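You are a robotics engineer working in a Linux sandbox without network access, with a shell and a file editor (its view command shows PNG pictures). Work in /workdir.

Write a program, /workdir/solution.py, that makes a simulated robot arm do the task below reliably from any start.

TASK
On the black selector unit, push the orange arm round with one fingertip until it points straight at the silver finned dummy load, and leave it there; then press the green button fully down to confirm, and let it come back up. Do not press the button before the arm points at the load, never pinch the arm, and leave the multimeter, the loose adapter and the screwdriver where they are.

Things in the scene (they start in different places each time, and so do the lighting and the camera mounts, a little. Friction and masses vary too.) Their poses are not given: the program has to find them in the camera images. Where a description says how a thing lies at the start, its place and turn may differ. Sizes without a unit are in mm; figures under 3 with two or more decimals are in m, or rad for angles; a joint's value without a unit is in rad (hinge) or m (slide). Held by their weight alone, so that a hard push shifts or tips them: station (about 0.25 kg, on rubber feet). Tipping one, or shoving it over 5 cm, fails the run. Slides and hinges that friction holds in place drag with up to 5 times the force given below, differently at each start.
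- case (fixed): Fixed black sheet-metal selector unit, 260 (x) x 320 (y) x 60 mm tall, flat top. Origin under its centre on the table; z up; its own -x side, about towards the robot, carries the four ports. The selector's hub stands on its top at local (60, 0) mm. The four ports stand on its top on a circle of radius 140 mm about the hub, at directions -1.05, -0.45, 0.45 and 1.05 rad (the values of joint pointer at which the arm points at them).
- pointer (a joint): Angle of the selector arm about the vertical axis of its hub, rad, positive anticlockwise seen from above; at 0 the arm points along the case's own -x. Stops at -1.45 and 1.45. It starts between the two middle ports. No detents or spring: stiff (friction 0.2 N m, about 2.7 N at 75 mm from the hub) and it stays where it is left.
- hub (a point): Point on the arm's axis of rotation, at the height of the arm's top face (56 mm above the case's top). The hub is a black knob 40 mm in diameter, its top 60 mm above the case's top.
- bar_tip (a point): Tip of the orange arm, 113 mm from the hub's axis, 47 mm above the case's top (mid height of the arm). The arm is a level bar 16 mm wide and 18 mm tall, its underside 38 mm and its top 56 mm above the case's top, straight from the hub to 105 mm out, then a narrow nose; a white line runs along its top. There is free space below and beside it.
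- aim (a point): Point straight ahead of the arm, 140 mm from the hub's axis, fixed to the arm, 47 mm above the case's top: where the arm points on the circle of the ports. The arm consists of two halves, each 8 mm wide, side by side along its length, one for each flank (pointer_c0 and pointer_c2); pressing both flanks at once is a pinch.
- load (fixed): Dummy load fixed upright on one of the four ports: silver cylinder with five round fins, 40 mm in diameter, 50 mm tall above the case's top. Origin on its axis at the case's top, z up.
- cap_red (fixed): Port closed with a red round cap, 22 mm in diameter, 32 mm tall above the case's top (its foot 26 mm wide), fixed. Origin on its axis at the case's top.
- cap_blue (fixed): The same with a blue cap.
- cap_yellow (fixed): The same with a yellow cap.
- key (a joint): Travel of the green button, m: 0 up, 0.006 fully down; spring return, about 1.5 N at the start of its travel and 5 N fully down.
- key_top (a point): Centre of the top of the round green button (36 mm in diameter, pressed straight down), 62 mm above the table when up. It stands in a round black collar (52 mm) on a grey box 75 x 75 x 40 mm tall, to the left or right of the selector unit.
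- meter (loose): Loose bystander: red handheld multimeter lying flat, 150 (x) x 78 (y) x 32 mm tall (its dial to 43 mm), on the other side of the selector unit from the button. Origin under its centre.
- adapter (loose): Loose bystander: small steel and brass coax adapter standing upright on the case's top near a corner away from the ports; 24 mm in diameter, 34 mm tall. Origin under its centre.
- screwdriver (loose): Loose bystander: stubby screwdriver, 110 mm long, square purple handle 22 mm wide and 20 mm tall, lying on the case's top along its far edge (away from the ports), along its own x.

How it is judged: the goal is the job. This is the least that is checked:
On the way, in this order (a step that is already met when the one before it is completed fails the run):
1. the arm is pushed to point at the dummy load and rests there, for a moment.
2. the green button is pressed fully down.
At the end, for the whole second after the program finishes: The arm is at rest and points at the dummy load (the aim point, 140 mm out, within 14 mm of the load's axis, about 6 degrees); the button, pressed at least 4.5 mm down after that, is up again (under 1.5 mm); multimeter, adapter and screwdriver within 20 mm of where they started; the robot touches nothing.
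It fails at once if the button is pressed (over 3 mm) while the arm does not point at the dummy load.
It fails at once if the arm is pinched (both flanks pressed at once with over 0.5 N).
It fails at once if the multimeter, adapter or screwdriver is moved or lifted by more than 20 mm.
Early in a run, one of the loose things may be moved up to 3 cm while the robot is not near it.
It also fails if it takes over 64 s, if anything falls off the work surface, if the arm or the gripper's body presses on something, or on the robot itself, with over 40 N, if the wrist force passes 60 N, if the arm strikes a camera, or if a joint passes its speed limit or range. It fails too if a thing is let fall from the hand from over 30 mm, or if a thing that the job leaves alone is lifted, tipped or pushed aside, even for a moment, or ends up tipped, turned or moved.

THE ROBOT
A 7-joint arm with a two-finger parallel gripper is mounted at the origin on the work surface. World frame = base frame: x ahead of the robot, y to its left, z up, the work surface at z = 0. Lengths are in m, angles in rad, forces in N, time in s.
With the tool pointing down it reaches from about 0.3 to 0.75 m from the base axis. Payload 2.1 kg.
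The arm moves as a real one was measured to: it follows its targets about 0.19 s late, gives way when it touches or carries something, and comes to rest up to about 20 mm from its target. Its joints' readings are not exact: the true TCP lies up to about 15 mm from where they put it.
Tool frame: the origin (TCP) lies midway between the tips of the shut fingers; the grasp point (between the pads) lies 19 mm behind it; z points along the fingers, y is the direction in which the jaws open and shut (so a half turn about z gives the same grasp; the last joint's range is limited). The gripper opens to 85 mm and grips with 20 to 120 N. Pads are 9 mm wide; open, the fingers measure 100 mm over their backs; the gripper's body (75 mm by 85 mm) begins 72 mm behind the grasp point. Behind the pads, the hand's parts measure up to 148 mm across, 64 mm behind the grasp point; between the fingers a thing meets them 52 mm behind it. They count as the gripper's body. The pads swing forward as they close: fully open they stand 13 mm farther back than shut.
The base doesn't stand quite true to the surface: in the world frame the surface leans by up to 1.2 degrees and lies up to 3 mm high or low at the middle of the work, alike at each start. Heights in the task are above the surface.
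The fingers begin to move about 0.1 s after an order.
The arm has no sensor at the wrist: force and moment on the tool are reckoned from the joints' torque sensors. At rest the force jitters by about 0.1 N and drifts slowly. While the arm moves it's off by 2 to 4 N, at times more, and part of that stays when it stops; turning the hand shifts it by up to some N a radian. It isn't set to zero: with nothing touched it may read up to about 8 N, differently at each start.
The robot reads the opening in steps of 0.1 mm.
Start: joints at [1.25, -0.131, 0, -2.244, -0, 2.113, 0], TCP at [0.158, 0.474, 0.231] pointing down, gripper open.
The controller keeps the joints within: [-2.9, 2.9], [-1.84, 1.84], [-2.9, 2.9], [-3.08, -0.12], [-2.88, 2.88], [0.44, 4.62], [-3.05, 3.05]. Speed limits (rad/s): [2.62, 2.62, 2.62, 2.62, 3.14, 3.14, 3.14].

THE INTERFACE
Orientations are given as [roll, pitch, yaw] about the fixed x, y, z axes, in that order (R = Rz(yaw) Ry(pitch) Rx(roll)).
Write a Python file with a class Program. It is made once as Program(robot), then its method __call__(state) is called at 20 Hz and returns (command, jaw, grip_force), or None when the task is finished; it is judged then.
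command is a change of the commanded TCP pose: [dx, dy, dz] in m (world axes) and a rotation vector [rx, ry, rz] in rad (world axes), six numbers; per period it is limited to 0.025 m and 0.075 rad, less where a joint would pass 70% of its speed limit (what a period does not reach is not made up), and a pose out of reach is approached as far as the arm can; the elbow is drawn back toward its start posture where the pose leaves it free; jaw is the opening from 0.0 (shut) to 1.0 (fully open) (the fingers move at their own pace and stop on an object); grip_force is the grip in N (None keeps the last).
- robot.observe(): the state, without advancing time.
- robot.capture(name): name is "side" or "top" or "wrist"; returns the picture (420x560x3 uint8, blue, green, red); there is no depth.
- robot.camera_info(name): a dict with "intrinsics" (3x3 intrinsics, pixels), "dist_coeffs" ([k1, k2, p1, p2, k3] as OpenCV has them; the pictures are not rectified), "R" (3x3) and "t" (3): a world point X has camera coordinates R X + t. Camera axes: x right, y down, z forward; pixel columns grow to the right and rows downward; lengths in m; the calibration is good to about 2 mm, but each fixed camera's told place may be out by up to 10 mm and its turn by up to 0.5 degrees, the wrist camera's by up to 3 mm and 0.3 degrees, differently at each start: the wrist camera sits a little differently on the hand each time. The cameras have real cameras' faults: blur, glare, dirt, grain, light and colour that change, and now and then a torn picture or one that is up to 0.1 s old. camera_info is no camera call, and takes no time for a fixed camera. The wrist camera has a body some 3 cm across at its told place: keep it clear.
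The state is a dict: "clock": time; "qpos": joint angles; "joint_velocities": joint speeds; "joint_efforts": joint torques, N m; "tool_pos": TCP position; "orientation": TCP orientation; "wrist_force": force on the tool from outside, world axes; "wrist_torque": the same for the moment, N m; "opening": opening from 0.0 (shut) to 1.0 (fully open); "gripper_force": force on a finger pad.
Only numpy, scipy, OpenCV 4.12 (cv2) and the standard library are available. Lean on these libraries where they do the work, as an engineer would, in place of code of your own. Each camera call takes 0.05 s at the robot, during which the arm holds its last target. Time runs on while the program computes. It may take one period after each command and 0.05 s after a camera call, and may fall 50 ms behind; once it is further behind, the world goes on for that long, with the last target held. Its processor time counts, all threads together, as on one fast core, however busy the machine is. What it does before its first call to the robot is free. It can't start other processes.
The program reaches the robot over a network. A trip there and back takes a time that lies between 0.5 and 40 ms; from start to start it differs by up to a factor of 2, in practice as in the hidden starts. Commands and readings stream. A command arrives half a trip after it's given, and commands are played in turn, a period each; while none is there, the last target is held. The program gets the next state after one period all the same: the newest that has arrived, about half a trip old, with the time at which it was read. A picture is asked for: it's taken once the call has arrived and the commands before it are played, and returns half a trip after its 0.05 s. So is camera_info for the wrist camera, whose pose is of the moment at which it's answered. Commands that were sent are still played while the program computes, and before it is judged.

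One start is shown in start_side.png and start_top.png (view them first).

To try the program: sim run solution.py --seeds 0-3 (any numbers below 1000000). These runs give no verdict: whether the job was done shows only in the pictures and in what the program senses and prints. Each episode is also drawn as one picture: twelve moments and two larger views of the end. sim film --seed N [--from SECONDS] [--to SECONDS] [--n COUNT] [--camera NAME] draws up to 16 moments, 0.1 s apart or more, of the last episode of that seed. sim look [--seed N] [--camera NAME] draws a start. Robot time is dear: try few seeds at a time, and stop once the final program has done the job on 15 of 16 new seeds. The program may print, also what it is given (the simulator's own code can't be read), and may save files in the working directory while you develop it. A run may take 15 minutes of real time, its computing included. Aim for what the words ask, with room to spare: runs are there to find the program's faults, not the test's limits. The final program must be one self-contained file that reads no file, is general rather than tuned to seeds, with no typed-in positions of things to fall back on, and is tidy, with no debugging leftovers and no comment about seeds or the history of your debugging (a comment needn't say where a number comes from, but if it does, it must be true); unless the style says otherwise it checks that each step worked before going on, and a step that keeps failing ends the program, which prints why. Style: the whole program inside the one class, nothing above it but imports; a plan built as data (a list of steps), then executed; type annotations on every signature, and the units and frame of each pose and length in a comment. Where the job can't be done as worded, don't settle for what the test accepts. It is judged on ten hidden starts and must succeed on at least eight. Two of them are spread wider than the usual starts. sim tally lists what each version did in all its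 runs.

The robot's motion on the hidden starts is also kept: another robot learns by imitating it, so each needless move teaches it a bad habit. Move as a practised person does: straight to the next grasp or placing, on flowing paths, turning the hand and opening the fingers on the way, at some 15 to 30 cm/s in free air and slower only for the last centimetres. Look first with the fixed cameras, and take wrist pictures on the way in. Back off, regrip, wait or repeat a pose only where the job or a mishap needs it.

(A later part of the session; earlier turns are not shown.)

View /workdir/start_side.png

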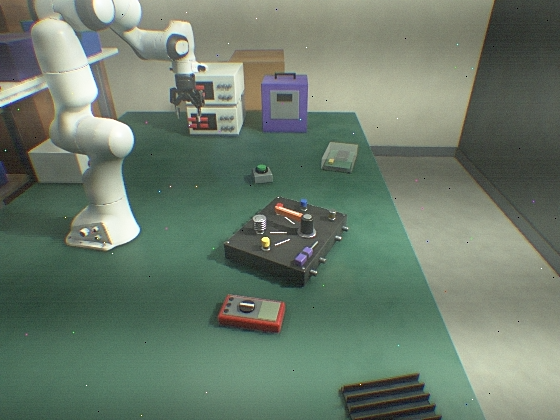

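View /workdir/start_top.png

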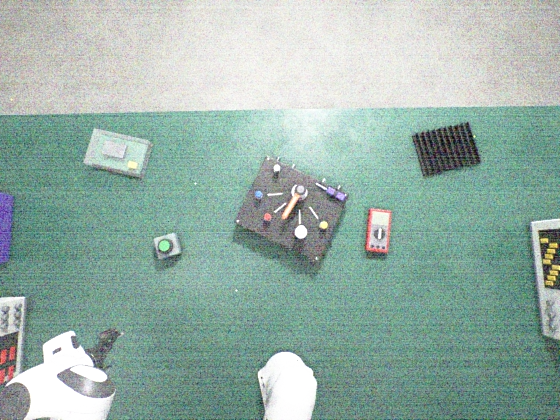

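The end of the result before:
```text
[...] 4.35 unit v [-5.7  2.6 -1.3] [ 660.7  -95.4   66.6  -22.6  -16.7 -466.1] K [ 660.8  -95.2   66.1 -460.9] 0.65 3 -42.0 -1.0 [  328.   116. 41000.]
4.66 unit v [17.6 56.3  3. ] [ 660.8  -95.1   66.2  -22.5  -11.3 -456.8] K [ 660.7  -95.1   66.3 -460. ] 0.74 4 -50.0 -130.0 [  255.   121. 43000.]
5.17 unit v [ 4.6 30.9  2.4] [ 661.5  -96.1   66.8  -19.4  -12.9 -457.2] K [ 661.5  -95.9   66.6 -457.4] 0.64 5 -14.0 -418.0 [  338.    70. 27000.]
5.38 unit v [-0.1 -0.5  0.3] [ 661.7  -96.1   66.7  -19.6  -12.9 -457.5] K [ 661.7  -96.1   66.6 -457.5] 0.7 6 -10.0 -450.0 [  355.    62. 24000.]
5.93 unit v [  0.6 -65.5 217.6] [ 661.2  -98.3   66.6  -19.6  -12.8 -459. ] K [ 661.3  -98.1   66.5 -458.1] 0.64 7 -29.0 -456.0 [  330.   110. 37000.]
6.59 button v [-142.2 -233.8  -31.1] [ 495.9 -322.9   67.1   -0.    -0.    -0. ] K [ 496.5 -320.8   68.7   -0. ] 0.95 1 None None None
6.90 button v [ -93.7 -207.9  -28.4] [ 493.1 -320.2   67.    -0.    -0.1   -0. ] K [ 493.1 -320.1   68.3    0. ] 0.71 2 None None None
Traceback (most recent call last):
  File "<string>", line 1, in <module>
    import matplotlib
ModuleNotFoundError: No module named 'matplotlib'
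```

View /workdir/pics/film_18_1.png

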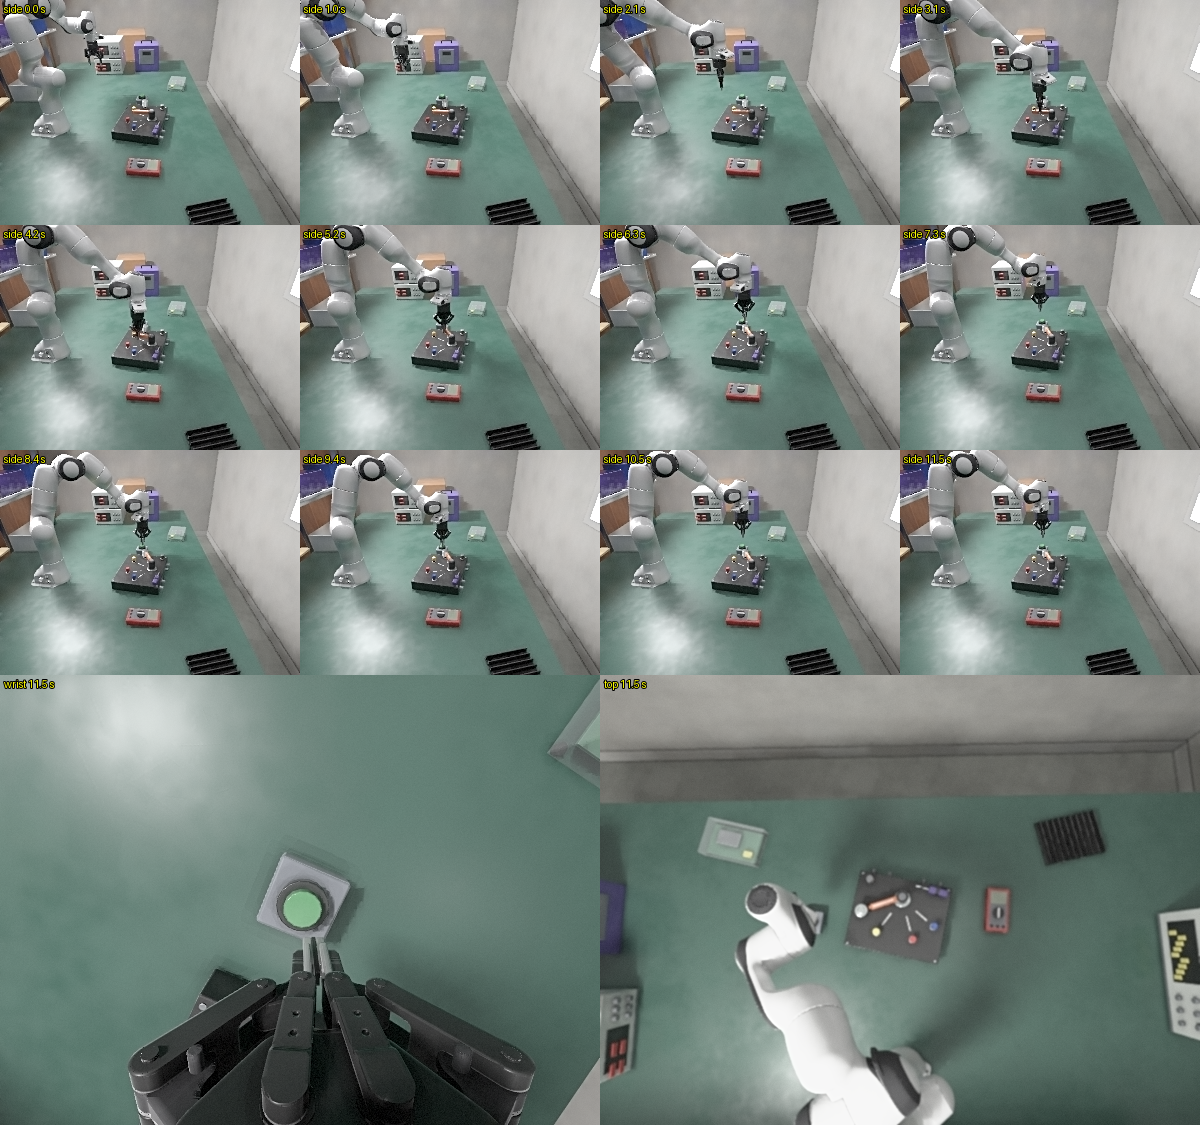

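```bash
cd /workdir; cat > idn.py <<'E'
import pickle,glob,numpy as np
from scipy import signal,optimize
np.set_printoptions(precision=3,suppress=True,linewidth=200)
R=[]
for f in sorted(glob.glob('d/e*.pkl')):
    log=pickle.load(open(f,'rb'))[0][1:]
    t=np.array([s['clock'] for s,_,_ in log]); y=np.array([[*s['tool_pos'],s['orientation'][2]] for s,_,_ in log]); u=np.array([[*p,w] for _,p,w in log])
    # u[k] was issued at the previous call; captures sit before the command
    R.append((t[1:]-.05,u[1:],t,y))
def sim(tu,u,t,d,a,b):
    g=np.arange(tu[0],t[-1],.005); U=np.stack([np.interp(g,np.ravel([tu,tu+.0499],'F')+d,np.ravel([np.r_[u[0,i],u[:-1,i]],u[:,i]],'F')) for i in range(4)],1)
    B,A=signal.bilinear([1],[b,a,1],200); Y=signal.lfilter(B,A,U-U[0],axis=0)+U[0]
    return np.stack([np.interp(t,g,Y[:,i]) for i in range(4)],1)
for ax in range(4):
    def res(p):
        o=[]
        for tu,u,t,y in R:
            e=(sim(tu,u,t,*p)-y)[:,ax]; o.append(e[3:]-e[:-3])
        return np.concatenate(o)
    r=optimize.least_squares(res,[.03,.13,.003],bounds=(0,1),x_scale=[.01,.01,.001]); print(ax,r.x,r.fun.std()*1e3)
for tu,u,t,y in R[:4:2]:
    e=(sim(tu,u,t,.02,.14,.004)-y)*1e3
    for k in range(0,len(t),5): print(f'{t[k]:.2f}',y[k].round(3),e[k].round(1))
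E
python3 idn.py
```

```text
0 [0.066 0.108 0.011] 2.1767051082478455
1 [0.08  0.103 0.011] 0.9462127298318317
2 [0.158 0.091 0.004] 0.8581930990817848
3 [0.055 0.142 0.007] 2.5692175236896397
0.22 [0.157 0.472 0.227 1.25 ] [ 0.3 -0.3 -0.  -0.7]
0.47 [0.157 0.472 0.226 1.25 ] [ 1.6 -1.9 -0.1 -4.1]
0.72 [0.168 0.464 0.223 1.224] [  6.  -10.2   2.6 -16.6]
0.97 [0.206 0.427 0.218 1.126] [  6.7 -17.4   4.3 -19.3]
1.22 [0.273 0.355 0.216 0.956] [  4.5 -17.5   1.6 -14.1]
1.52 [0.367 0.24  0.211 0.702] [ 3.2 -6.4 -0.7  0.1]
1.84 [0.436 0.145 0.207 0.476] [ 25.2 -12.9  -3.2  -5.8]
2.15 [0.509 0.059 0.203 0.275] [ 31.2 -14.3  -5.7  -6.3]
2.46 [ 0.573 -0.008  0.196  0.118] [ 25.  -13.1  -2.8   1. ]
2.77 [ 0.611 -0.048  0.19   0.028] [19.8 -9.2  0.8  7.4]
3.08 [ 0.624 -0.058  0.188  0.012] [15.5 -9.8  2.3 -0.5]
3.33 [ 0.627 -0.056  0.188  0.014] [ 13.8 -12.6   2.4  -4.1]
3.58 [ 0.628 -0.054  0.187  0.015] [ 12.8 -14.7   3.3  -5.4]
3.89 [ 0.629 -0.053  0.186  0.018] [ 12.1 -15.5   3.6  -8.1]
4.14 [ 0.628 -0.052  0.182  0.019] [ 13.  -16.2  -3.8  -9.2]
4.39 [ 0.627 -0.052  0.164  0.019] [ 14.2 -16.   -4.9  -8.8]
4.64 [ 0.627 -0.053  0.149  0.019] [ 14.1 -15.7   1.7  -9. ]
4.89 [ 0.627 -0.053  0.148  0.019] [ 13.6 -15.6   1.9  -8.9]
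5.21 [ 0.627 -0.053  0.147  0.019] [ 13.4 -15.5   2.8  -8.8]
5.46 [ 0.627 -0.053  0.147  0.015] [ 13.4 -14.8   3.2 -11.6]
5.71 [ 0.628 -0.047  0.146 -0.027] [ 12.8 -12.7   3.7 -21.2]
5.96 [ 0.629 -0.032  0.146 -0.128] [ 11.8 -10.8   4.4 -29.7]
6.21 [ 0.629 -0.01   0.145 -0.259] [ 10.9 -11.6   4.6 -31.1]
6.46 [ 0.629  0.008  0.145 -0.368] [ 10.7 -14.2   4.8 -23.9]
6.71 [ 0.629  0.015  0.145 -0.421] [ 10.8 -14.7   5.  -12.9]
6.96 [ 0.629  0.016  0.145 -0.431] [ 10.8 -14.4   5.   -8.8]
7.21 [ 0.629  0.016  0.145 -0.432] [ 10.8 -15.2   5.   -8.7]
7.52 [ 0.629  0.016  0.145 -0.432] [ 10.7 -14.5   5.   -8.3]
7.77 [ 0.629  0.023  0.145 -0.433] [ 8.1 -9.4  4.7 -7.3]
8.02 [ 0.623  0.06   0.145 -0.434] [ 4.6 -2.6  4.8 -6.3]
8.27 [ 0.606  0.136  0.146 -0.43 ] [ 4.3 -4.1  4.3 -9.8]
8.57 [ 0.569  0.253  0.147 -0.425] [ 16.1 -10.7   2.5 -14.8]
8.82 [ 0.55   0.321  0.152 -0.426] [ 18.6  -4.5  -1.7 -13.9]
9.14 [ 0.532  0.397  0.15  -0.425] [ 20.8 -11.8   0.2 -14.8]
9.39 [ 0.529  0.422  0.149 -0.429] [ 17.8 -10.4   1.4 -11.3]
9.70 [ 0.53   0.43   0.148 -0.43 ] [ 15.5 -12.2   1.8 -10.2]
9.95 [ 0.531  0.429  0.148 -0.432] [ 13.9 -10.7   1.6  -8.1]
10.26 [ 0.531  0.428  0.148 -0.432] [ 13.5 -10.3   1.6  -8.5]
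10.51 [ 0.532  0.428  0.147 -0.432] [13.4 -9.7 -1.  -8.4]
10.76 [ 0.53   0.426  0.135 -0.432] [15.2 -7.5 -5.6 -8.1]
11.01 [ 0.531  0.426  0.113 -0.432] [13.9 -8.4 -3.3 -7.8]
11.26 [ 0.532  0.427  0.1   -0.433] [13.  -8.8  1.5 -7.7]
11.51 [ 0.532  0.427  0.099 -0.432] [12.5 -8.8  0.9 -8. ]
11.76 [ 0.533  0.427  0.099 -0.432] [12.2 -8.5  0.9 -8.1]
0.25 [0.157 0.472 0.227 1.25 ] [ 0.3 -0.3 -0.  -1.1]
0.50 [0.157 0.472 0.226 1.25 ] [ 1.4 -1.9 -0.1 -6. ]
0.75 [0.167 0.464 0.222 1.218] [  4.8 -10.4   2.8 -27.1]
1.00 [0.201 0.426 0.218 1.09 ] [  5.1 -18.1   4.5 -40.5]
1.25 [0.26  0.352 0.216 0.869] [  2.  -18.9   1.8 -50.6]
1.57 [0.347 0.229 0.211 0.514] [ -1.8  -4.   -0.3 -34.8]
1.88 [0.405 0.134 0.205 0.204] [ 17.1 -11.5  -1.8 -42. ]
2.19 [ 0.47   0.037  0.202 -0.087] [ 22.6  -6.6  -4.4 -39.1]
2.50 [ 0.522 -0.028  0.196 -0.3  ] [ 21.1  -8.6  -3.1 -33.4]
2.81 [ 0.558 -0.069  0.19  -0.424] [ 13.5  -4.7   1.  -24.4]
3.12 [ 0.571 -0.081  0.187 -0.464] [  9.3  -3.6   2.8 -18.5]
3.37 [ 0.573 -0.08   0.187 -0.469] [  8.1  -5.9   2.6 -16.6]
3.62 [ 0.573 -0.079  0.187 -0.471] [  7.5  -7.    3.  -14.7]
3.92 [ 0.574 -0.078  0.186 -0.473] [  7.1  -7.9   2.9 -12.9]
4.17 [ 0.573 -0.077  0.182 -0.473] [  8.1  -8.6  -4.  -12.4]
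4.42 [ 0.572 -0.078  0.164 -0.474] [  9.   -7.8  -5.  -12.1]
4.67 [ 0.572 -0.078  0.149 -0.473] [  8.8  -7.6   1.5 -12.6]
4.92 [ 0.572 -0.078  0.149 -0.474] [  8.2  -8.2   1.5 -11.6]
5.23 [ 0.573 -0.077  0.148 -0.476] [  7.9  -9.1   2.  -10. ]
5.48 [ 0.573 -0.076  0.148 -0.48 ] [  8.2  -9.1   2.3 -12. ]
5.73 [ 0.574 -0.07   0.147 -0.522] [ 10.9  -8.2   2.5 -21.1]
5.98 [ 0.578 -0.055  0.149 -0.623] [ 14.4  -7.7   0.9 -30.3]
6.23 [ 0.588 -0.038  0.15  -0.755] [ 14.2  -7.   -0.3 -30.8]
6.48 [ 0.598 -0.022  0.149 -0.864] [ 12.   -8.8   1.  -23.6]
6.73 [ 0.603 -0.016  0.148 -0.916] [  9.9  -9.4   1.8 -13. ]
6.98 [ 0.604 -0.015  0.148 -0.926] [ 9.2 -9.3  1.8 -9.1]
7.23 [ 0.604 -0.014  0.148 -0.926] [  9.2 -10.2   1.8  -9.1]
7.54 [ 0.604 -0.014  0.148 -0.927] [  9.  -10.3   1.9  -8.9]
7.79 [ 0.604 -0.019  0.148 -0.932] [  5.7 -13.6   1.9  -3.5]
8.04 [ 0.6   -0.044  0.146 -0.95 ] [ -3.2 -17.9   3.7  13.9]
8.29 [ 0.582 -0.095  0.143 -0.954] [ -6.1 -17.5   6.8  18.3]
8.61 [ 0.545 -0.179  0.146 -0.957] [-1.1 -8.6  4.2 21.2]
8.86 [ 0.523 -0.224  0.146 -0.954] [  0.2 -12.6   3.6  18.5]
9.17 [ 0.498 -0.276  0.147 -0.954] [ 6.  -6.8  3.3 18.1]
9.42 [ 0.489 -0.291  0.147 -0.951] [ 7.2 -9.1  3.3 15.1]
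9.73 [ 0.486 -0.296  0.147 -0.95 ] [ 7.8 -9.3  3.4 14.5]
9.98 [ 0.487 -0.294  0.146 -0.948] [  6.7 -11.    3.6  12.2]
10.29 [ 0.487 -0.294  0.146 -0.948] [  6.5 -11.2   3.9  12.7]
10.54 [ 0.488 -0.294  0.146 -0.948] [  5.9 -11.4   0.2  12.5]
10.79 [ 0.488 -0.293  0.137 -0.948] [  6.1 -11.6  -7.4  12.6]
11.04 [ 0.487 -0.293  0.114 -0.948] [  7.3 -11.8  -3.9  12.4]
11.29 [ 0.487 -0.293  0.1   -0.948] [  7.2 -11.7   1.   12.2]
11.54 [ 0.487 -0.293  0.1   -0.948] [  6.7 -11.7   0.6  12.4]
11.79 [ 0.488 -0.293  0.099 -0.948] [  6.5 -12.    0.6  12.6]
```

```bash
cd /workdir; cat > idn2.py <<'E'
import pickle,glob,numpy as np
from scipy import signal,optimize
np.set_printoptions(precision=3,suppress=True,linewidth=200)
exec(open('idn.py').read().split('for ax in')[0].split('R=[]')[0]); exec('def sim'+open('idn.py').read().split('def sim')[1].split('for ax in')[0])
R=[]
for f in sorted(glob.glob('d/r_*.pkl')):
    d=pickle.load(open(f,'rb')); log=d['log'][:-1]
    t=np.array([l['s']['clock'] for l in log]); y=np.array([[*l['s']['tool_pos'],l['s']['orientation'][2]] for l in log]); u=np.array([l['sent'] for l in log])
    ev=[e[0] for e in d['ev']]
    free=(t<ev[2]+.2)|((t>ev[3]+.5)&(t<ev[4]+.2))
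    R.append((t,u,t,y,free,np.array([l['ref'] for l in log])))
for ax in range(4):
    def res(p):
        o=[]
        for tu,u,t,y,fr,_ in R:
            e=(sim(tu,u,t,*p)-y)[:,ax]; o.append((e[4:]-e[:-4])[fr[4:]&fr[:-4]])
        return np.concatenate(o)
    r=optimize.least_squares(res,[.03,.13,.003],bounds=(0,1),x_scale=[.01,.01,.001]); print(ax,r.x,r.fun.std()*1e3)
for tu,u,t,y,fr,ref in R[:2]:
    e=(sim(tu,u,t,.05,.12,.009)-y)*1e3; v=np.gradient(y,t,axis=0)*1e3
    for k in range(0,len(t),3): print(f'{t[k]:.2f}',int(fr[k]),v[k].round(0),e[k].round(1))
E
python3 idn2.py
```

```text
0 [0.138 0.085 0.002] 3.6185179003817027
1 [0.101 0.092 0.008] 2.6431253418633647
2 [0.102 0.109 0.01 ] 1.5992345625748976
3 [0.139 0.075 0.   ] 5.165147657263003
0.07 1 [-0. -0.  0.  0.] [-0. -0. -0.  0.]
0.22 1 [ 0. -0. -0. -1.] [ 0.  -0.1 -0.  -0.2]
0.37 1 [ 27. -26. -15. -93.] [ 1.2 -2.5  0.5 -7. ]
0.52 1 [  96. -110.  -28. -378.] [  1.8  -7.6   3.5 -14.2]
0.67 1 [ 168. -209.  -12. -622.] [  0.6 -12.5   5.6 -19.1]
0.82 1 [ 189. -264.    6. -705.] [ -3.2 -14.7   4.9 -24.4]
0.97 1 [ 163. -274.    6. -707.] [ -5.8 -14.3   3.2 -27.2]
1.12 1 [ 137. -265.   -4. -683.] [ -6.  -12.9   2.  -27.9]
1.27 1 [ 127. -252.  -13. -659.] [ -4.6 -11.1   1.5 -28. ]
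1.42 1 [ 128. -243.  -15. -641.] [ -2.5  -9.3   1.2 -28. ]
1.57 1 [ 133. -237.  -13. -625.] [  0.2  -7.5   0.8 -27.8]
1.72 1 [ 125. -232.   -9. -621.] [  3.9  -5.9  -0.1 -26.8]
1.87 1 [ 127. -222.  -14. -623.] [  9.8  -5.2  -0.8 -22.6]
2.02 1 [ 149. -211.  -10. -615.] [ 14.7  -6.3  -1.4 -13.1]
2.23 1 [ 156. -210.  -14. -358.] [17.3 -7.1 -2.6 -5.1]
2.49 1 [ 164. -168.  -17.    0.] [ 20.8 -11.4  -2.8  -4. ]
2.64 1 [ 170. -219.  -78.  -43.] [ 19.4 -10.4  -6.7   6.9]
2.85 1 [  49.  -90. -177.    7.] [16.5 -3.8 -7.2 14.7]
3.00 1 [  14.    5. -163.   24.] [10.9 -1.  -5.2 12.6]
3.15 1 [ -12.   38. -117.   43.] [ 5.5 -0.4 -3.6  8.9]
3.30 1 [-25.  29. -64.  48.] [ 3.4 -0.4 -1.7  3.4]
3.45 1 [-21.  12. -27.  -9.] [ 2.7  0.1 -0.3 -2. ]
3.60 0 [ -15.   42.   -8. -585.] [ 0.9  2.6  3.  -7.6]
3.75 0 [ -12.   77.    7. -863.] [ -1.1   2.7   5.5 -21. ]
3.90 0 [  -12.     3.     3. -1016.] [ -2.3  13.    7.8 -32.5]
4.05 0 [   -9.    52.     1. -1020.] [ -1.5  24.1  10.1 -35. ]
4.20 0 [   6.  107.    3. -993.] [  0.2  26.9  12.1 -35.5]
4.35 0 [  19.  115.   24. -957.] [  1.4  26.2  10.9 -35.6]
4.50 0 [  23.   80.   11. -954.] [  4.5  28.3  10.8 -34.2]
4.72 0 [  34.   62.    6. -865.] [ 10.5  31.6  10.5 -33.1]
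4.87 0 [  37.   44.    3. -826.] [ 13.9  32.   10.1 -35.5]
5.08 0 [  49.   37.    1. -435.] [ 19.   32.7  10.6 -33.6]
5.23 0 [  30.   17.    0. -187.] [ 19.8  32.2  10.7 -29.9]
5.38 0 [ 20.   9.  -0. -20.] [ 20.1  31.3  10.9 -18.4]
5.59 0 [ 9.  3. -0.  4.] [20.  29.9 11.  -3.5]
5.74 0 [ -3.  -7.  -3. -11.] [18.6 26.1  9.7  6.4]
5.89 0 [  5. -10.  21.  11.] [9.5 7.7 6.7 8.5]
6.04 0 [  7.   4. 126.  -3.] [ 0.2 -1.1 14.9 10.3]
6.25 1 [-17. 173. 205.  65.] [-5.9  2.6 14.9 -3.7]
6.40 1 [-67. 341. 105.  23.] [-5.3  7.2  6.7 -8.3]
6.61 1 [-86. 324.   7.  -3.] [  1.1   2.8   1.8 -17.8]
6.76 1 [-44. 210. -20. -61.] [  6.4   1.4   0.2 -19.6]
7.03 1 [ -6.  96. -63. -33.] [  9.9   7.1  -3.5 -16.1]
7.24 1 [  18.   64. -189.  -13.] [11.5  8.4 -8.9 -9.5]
7.39 1 [  24.   14. -215.    1.] [12.3  5.2 -6.3 -8.4]
7.54 1 [  18.   -3. -153.  -15.] [12.9  3.  -1.7 -5.7]
7.69 1 [ 15. -10. -59. -26.] [12.2  1.9  1.8 -0.4]
7.84 1 [ 25.   1.  16. -18.] [10.3  0.9  3.4  5.4]
7.99 1 [  7.  -4.   3. -11.] [ 7.6 -0.9  3.1 10.6]
8.14 1 [ 2. -4. -0. -2.] [ 6.4 -1.4  1.  16.1]
8.29 0 [-2. -6. -9. 22.] [ 5.  -2.  -1.5 19.2]
8.44 0 [ -8.  -8. -24.  28.] [ 4.2 -2.1 -2.7 20.3]
8.59 0 [ -3.  -2. -22.  27.] [ 3.9 -1.9 -2.5 20.6]
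8.74 0 [-1.  0. -7. 19.] [ 2.6 -2.5 -4.4 20.4]
8.89 0 [ -0.   0. -10.  12.] [ 1.7 -2.9 -7.  20. ]
9.04 0 [ -0.   0. -13.   6.] [ 0.9 -3.2 -9.  19.6]
9.19 0 [-0. -0. -0.  2.] [ -0.   -3.6 -11.5  19.4]
9.34 0 [ 0.  0. -1.  2.] [ -0.9  -3.9 -15.1  19. ]
9.49 0 [4. 2. 6. 2.] [ -0.4  -3.6 -15.9  16.5]
9.64 0 [19.  2. 55. -8.] [ 5.2 -0.3 -0.6  6.9]
9.79 0 [ 41.  16. 108.  -6.] [ 3.3 -0.4 10.6  2.4]
9.94 0 [  9.   4. 118.   4.] [-0.7 -1.7 12.6  2.2]
10.09 0 [-13.  -3.  97.  11.] [-2.7 -2.5 10.4  2. ]
0.06 1 [-0.  0.  0.  0.] [-0. -0.  0.  0.]
0.21 1 [ 0. -0. -0. -1.] [ 0.  -0.1 -0.  -0.2]
0.36 1 [  30.  -25.  -14. -108.] [ 1.3 -2.3  0.5 -7.4]
0.51 1 [ 105. -104.  -27. -413.] [  2.1  -7.3   3.3 -14.5]
0.66 1 [ 183. -199.  -11. -676.] [  1.1 -11.9   5.5 -19.8]
0.81 1 [ 206. -252.    7. -767.] [ -2.5 -13.7   5.  -26. ]
0.96 1 [ 179. -261.    8. -773.] [ -4.9 -13.    3.4 -29.2]
1.11 1 [ 153. -251.   -1. -752.] [ -4.6 -11.3   2.2 -30.2]
1.26 1 [ 142. -239.   -9. -731.] [ -2.8  -9.4   1.6 -30.4]
1.41 1 [ 144. -229.  -12. -716.] [ -0.3  -7.6   1.1 -30.4]
1.56 1 [ 146. -223.   -8. -702.] [  2.7  -5.8   0.5 -30.3]
1.71 1 [ 142. -217.  -12. -690.] [  7.4  -4.5  -0.8 -30.5]
1.86 1 [ 155. -209.  -13. -678.] [ 13.1  -4.   -1.  -30.8]
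2.01 1 [ 181. -214.  -10. -654.] [ 16.2  -4.   -1.7 -32.2]
2.16 1 [ 190. -224.  -11. -635.] [ 17.4  -2.7  -2.4 -35.4]
2.31 1 [ 184. -211.  -13. -639.] [ 18.7  -2.5  -2.8 -36.6]
2.46 1 [ 184. -206.  -14. -624.] [ 19.7  -3.6  -2.9 -33.9]
2.73 1 [ 125. -136.  -28. -289.] [ 16.6  -3.7  -1.5 -14. ]
2.93 1 [ 153. -205.  -19.  -46.] [ 15.8 -12.   -1.4  -3.2]
3.08 1 [  67. -192. -110.  134.] [13.8 -7.2 -4.2  9.2]
3.23 1 [  13.  -81. -174.  127.] [15.  -1.1 -4.7 18. ]
3.38 1 [  20.   19. -147.  120.] [11.1  1.  -3.  19.3]
3.53 1 [   5.   47. -106.   86.] [ 5.8 -0.1 -1.8 14.5]
3.68 1 [-12.  32. -64.  43.] [ 3.4 -1.6 -0.6  9.5]
3.83 1 [-14.   9. -31. -12.] [ 2.6 -1.9  0.3  6.8]
3.98 0 [  -2.   29.  -11. -574.] [ 1.4  1.   2.7 -3.5]
4.13 0 [  11.   72.    2. -862.] [ -0.1   3.1   5.2 -20.3]
4.35 0 [  -5.   13.    1. -953.] [  2.8  15.9   7.1 -37.2]
4.50 0 [   7.   38.    1. -733.] [  6.   22.7   8.6 -41.7]
4.71 0 [  16.   58.    6. -419.] [  6.1  28.7   9.4 -27.7]
4.86 0 [  14.   51.    5. -162.] [  5.9  29.1   9.7 -21.6]
5.01 0 [ 10.  42.   3. -14.] [  5.3  28.2  10.3 -11.2]
5.22 0 [ 2. 19.  2. 34.] [ 4.5 25.5 11.  -2.1]
5.42 0 [-0. -2. -0.  7.] [ 4.4 24.7 11.7  4.1]
5.58 0 [ 0. -4.  2. -5.] [ 5.1 16.6  9.3 11.4]
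5.72 0 [ 14. -17.  53.  -6.] [ 3.7  1.4 10.4 13.5]
5.93 1 [-13. -95. 219.   9.] [-3.8 -6.8 17.7 15.6]
6.08 1 [ -65. -219.  167.   10.] [-9.2 -8.7 11.  16. ]
6.23 1 [-134. -361.   65.  -34.] [-14.   -7.6   4.3  17.6]
6.38 1 [-170. -332.  -12.  -23.] [-12.6  -2.6   2.5  23.5]
6.59 1 [-132. -219.  -28.   23.] [-5.3 -1.7  3.3 25.1]
6.74 1 [ -86. -163.   -8.   68.] [-1.5 -4.2  2.7 22.7]
6.95 1 [ -85. -184.  -57.   10.] [ 6.2 -9.7 -2.7 15.6]
7.10 1 [ -19. -103. -135.   -2.] [10.9 -8.6 -6.3 15. ]
7.25 1 [  23.  -19. -184.    4.] [11.6 -6.4 -7.6 13.2]
7.40 1 [  36.   23. -164.   39.] [10.8 -6.8 -4.5  8. ]
7.55 1 [  20.   17. -104.   37.] [10.3 -7.9 -0.8 -0.4]
7.70 1 [ 13.  -0. -23.   7.] [10.3 -7.8  2.1 -7.3]
7.85 1 [  5.  -5.  -5. -12.] [  9.4  -6.9   0.6 -11.3]
8.00 1 [  2.  -2.  -8. -22.] [  9.1  -6.6  -0.9 -14.9]
8.15 0 [  4.   1. -20. -34.] [  8.4  -6.5  -1.8 -15.9]
8.30 0 [  4.   3. -26. -31.] [  7.4  -6.6  -1.9 -15.5]
8.45 0 [  0.  -0. -13. -27.] [  6.7  -6.5  -2.5 -14.3]
8.60 0 [  0.  -0.  -8. -18.] [  6.   -6.3  -5.1 -12.6]
8.75 0 [  0.  -0. -13. -10.] [  5.3  -6.2  -7.3 -10.9]
8.90 0 [ 0. -0. -2. -8.] [ 4.5 -6.  -9.5 -9.2]
9.05 0 [ 0. -0. -0. -0.] [  3.8  -5.9 -13.   -7.1]
9.20 0 [13. -4. 11. 33.] [  4.8  -6.1 -10.3  -7. ]
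9.35 0 [34. -8. 72. 18.] [ 4.5 -5.9  3.4 -7.2]
9.50 0 [ 27.  -7. 110.   1.] [-0.2 -4.7 11.4 -8.2]
9.65 0 [ -4.  -2. 117. -13.] [-3.4 -3.6 12.4 -9.3]
9.80 0 [-18.  -0. 101. -17.] [-4.6 -2.7  9.9 -9.5]
```

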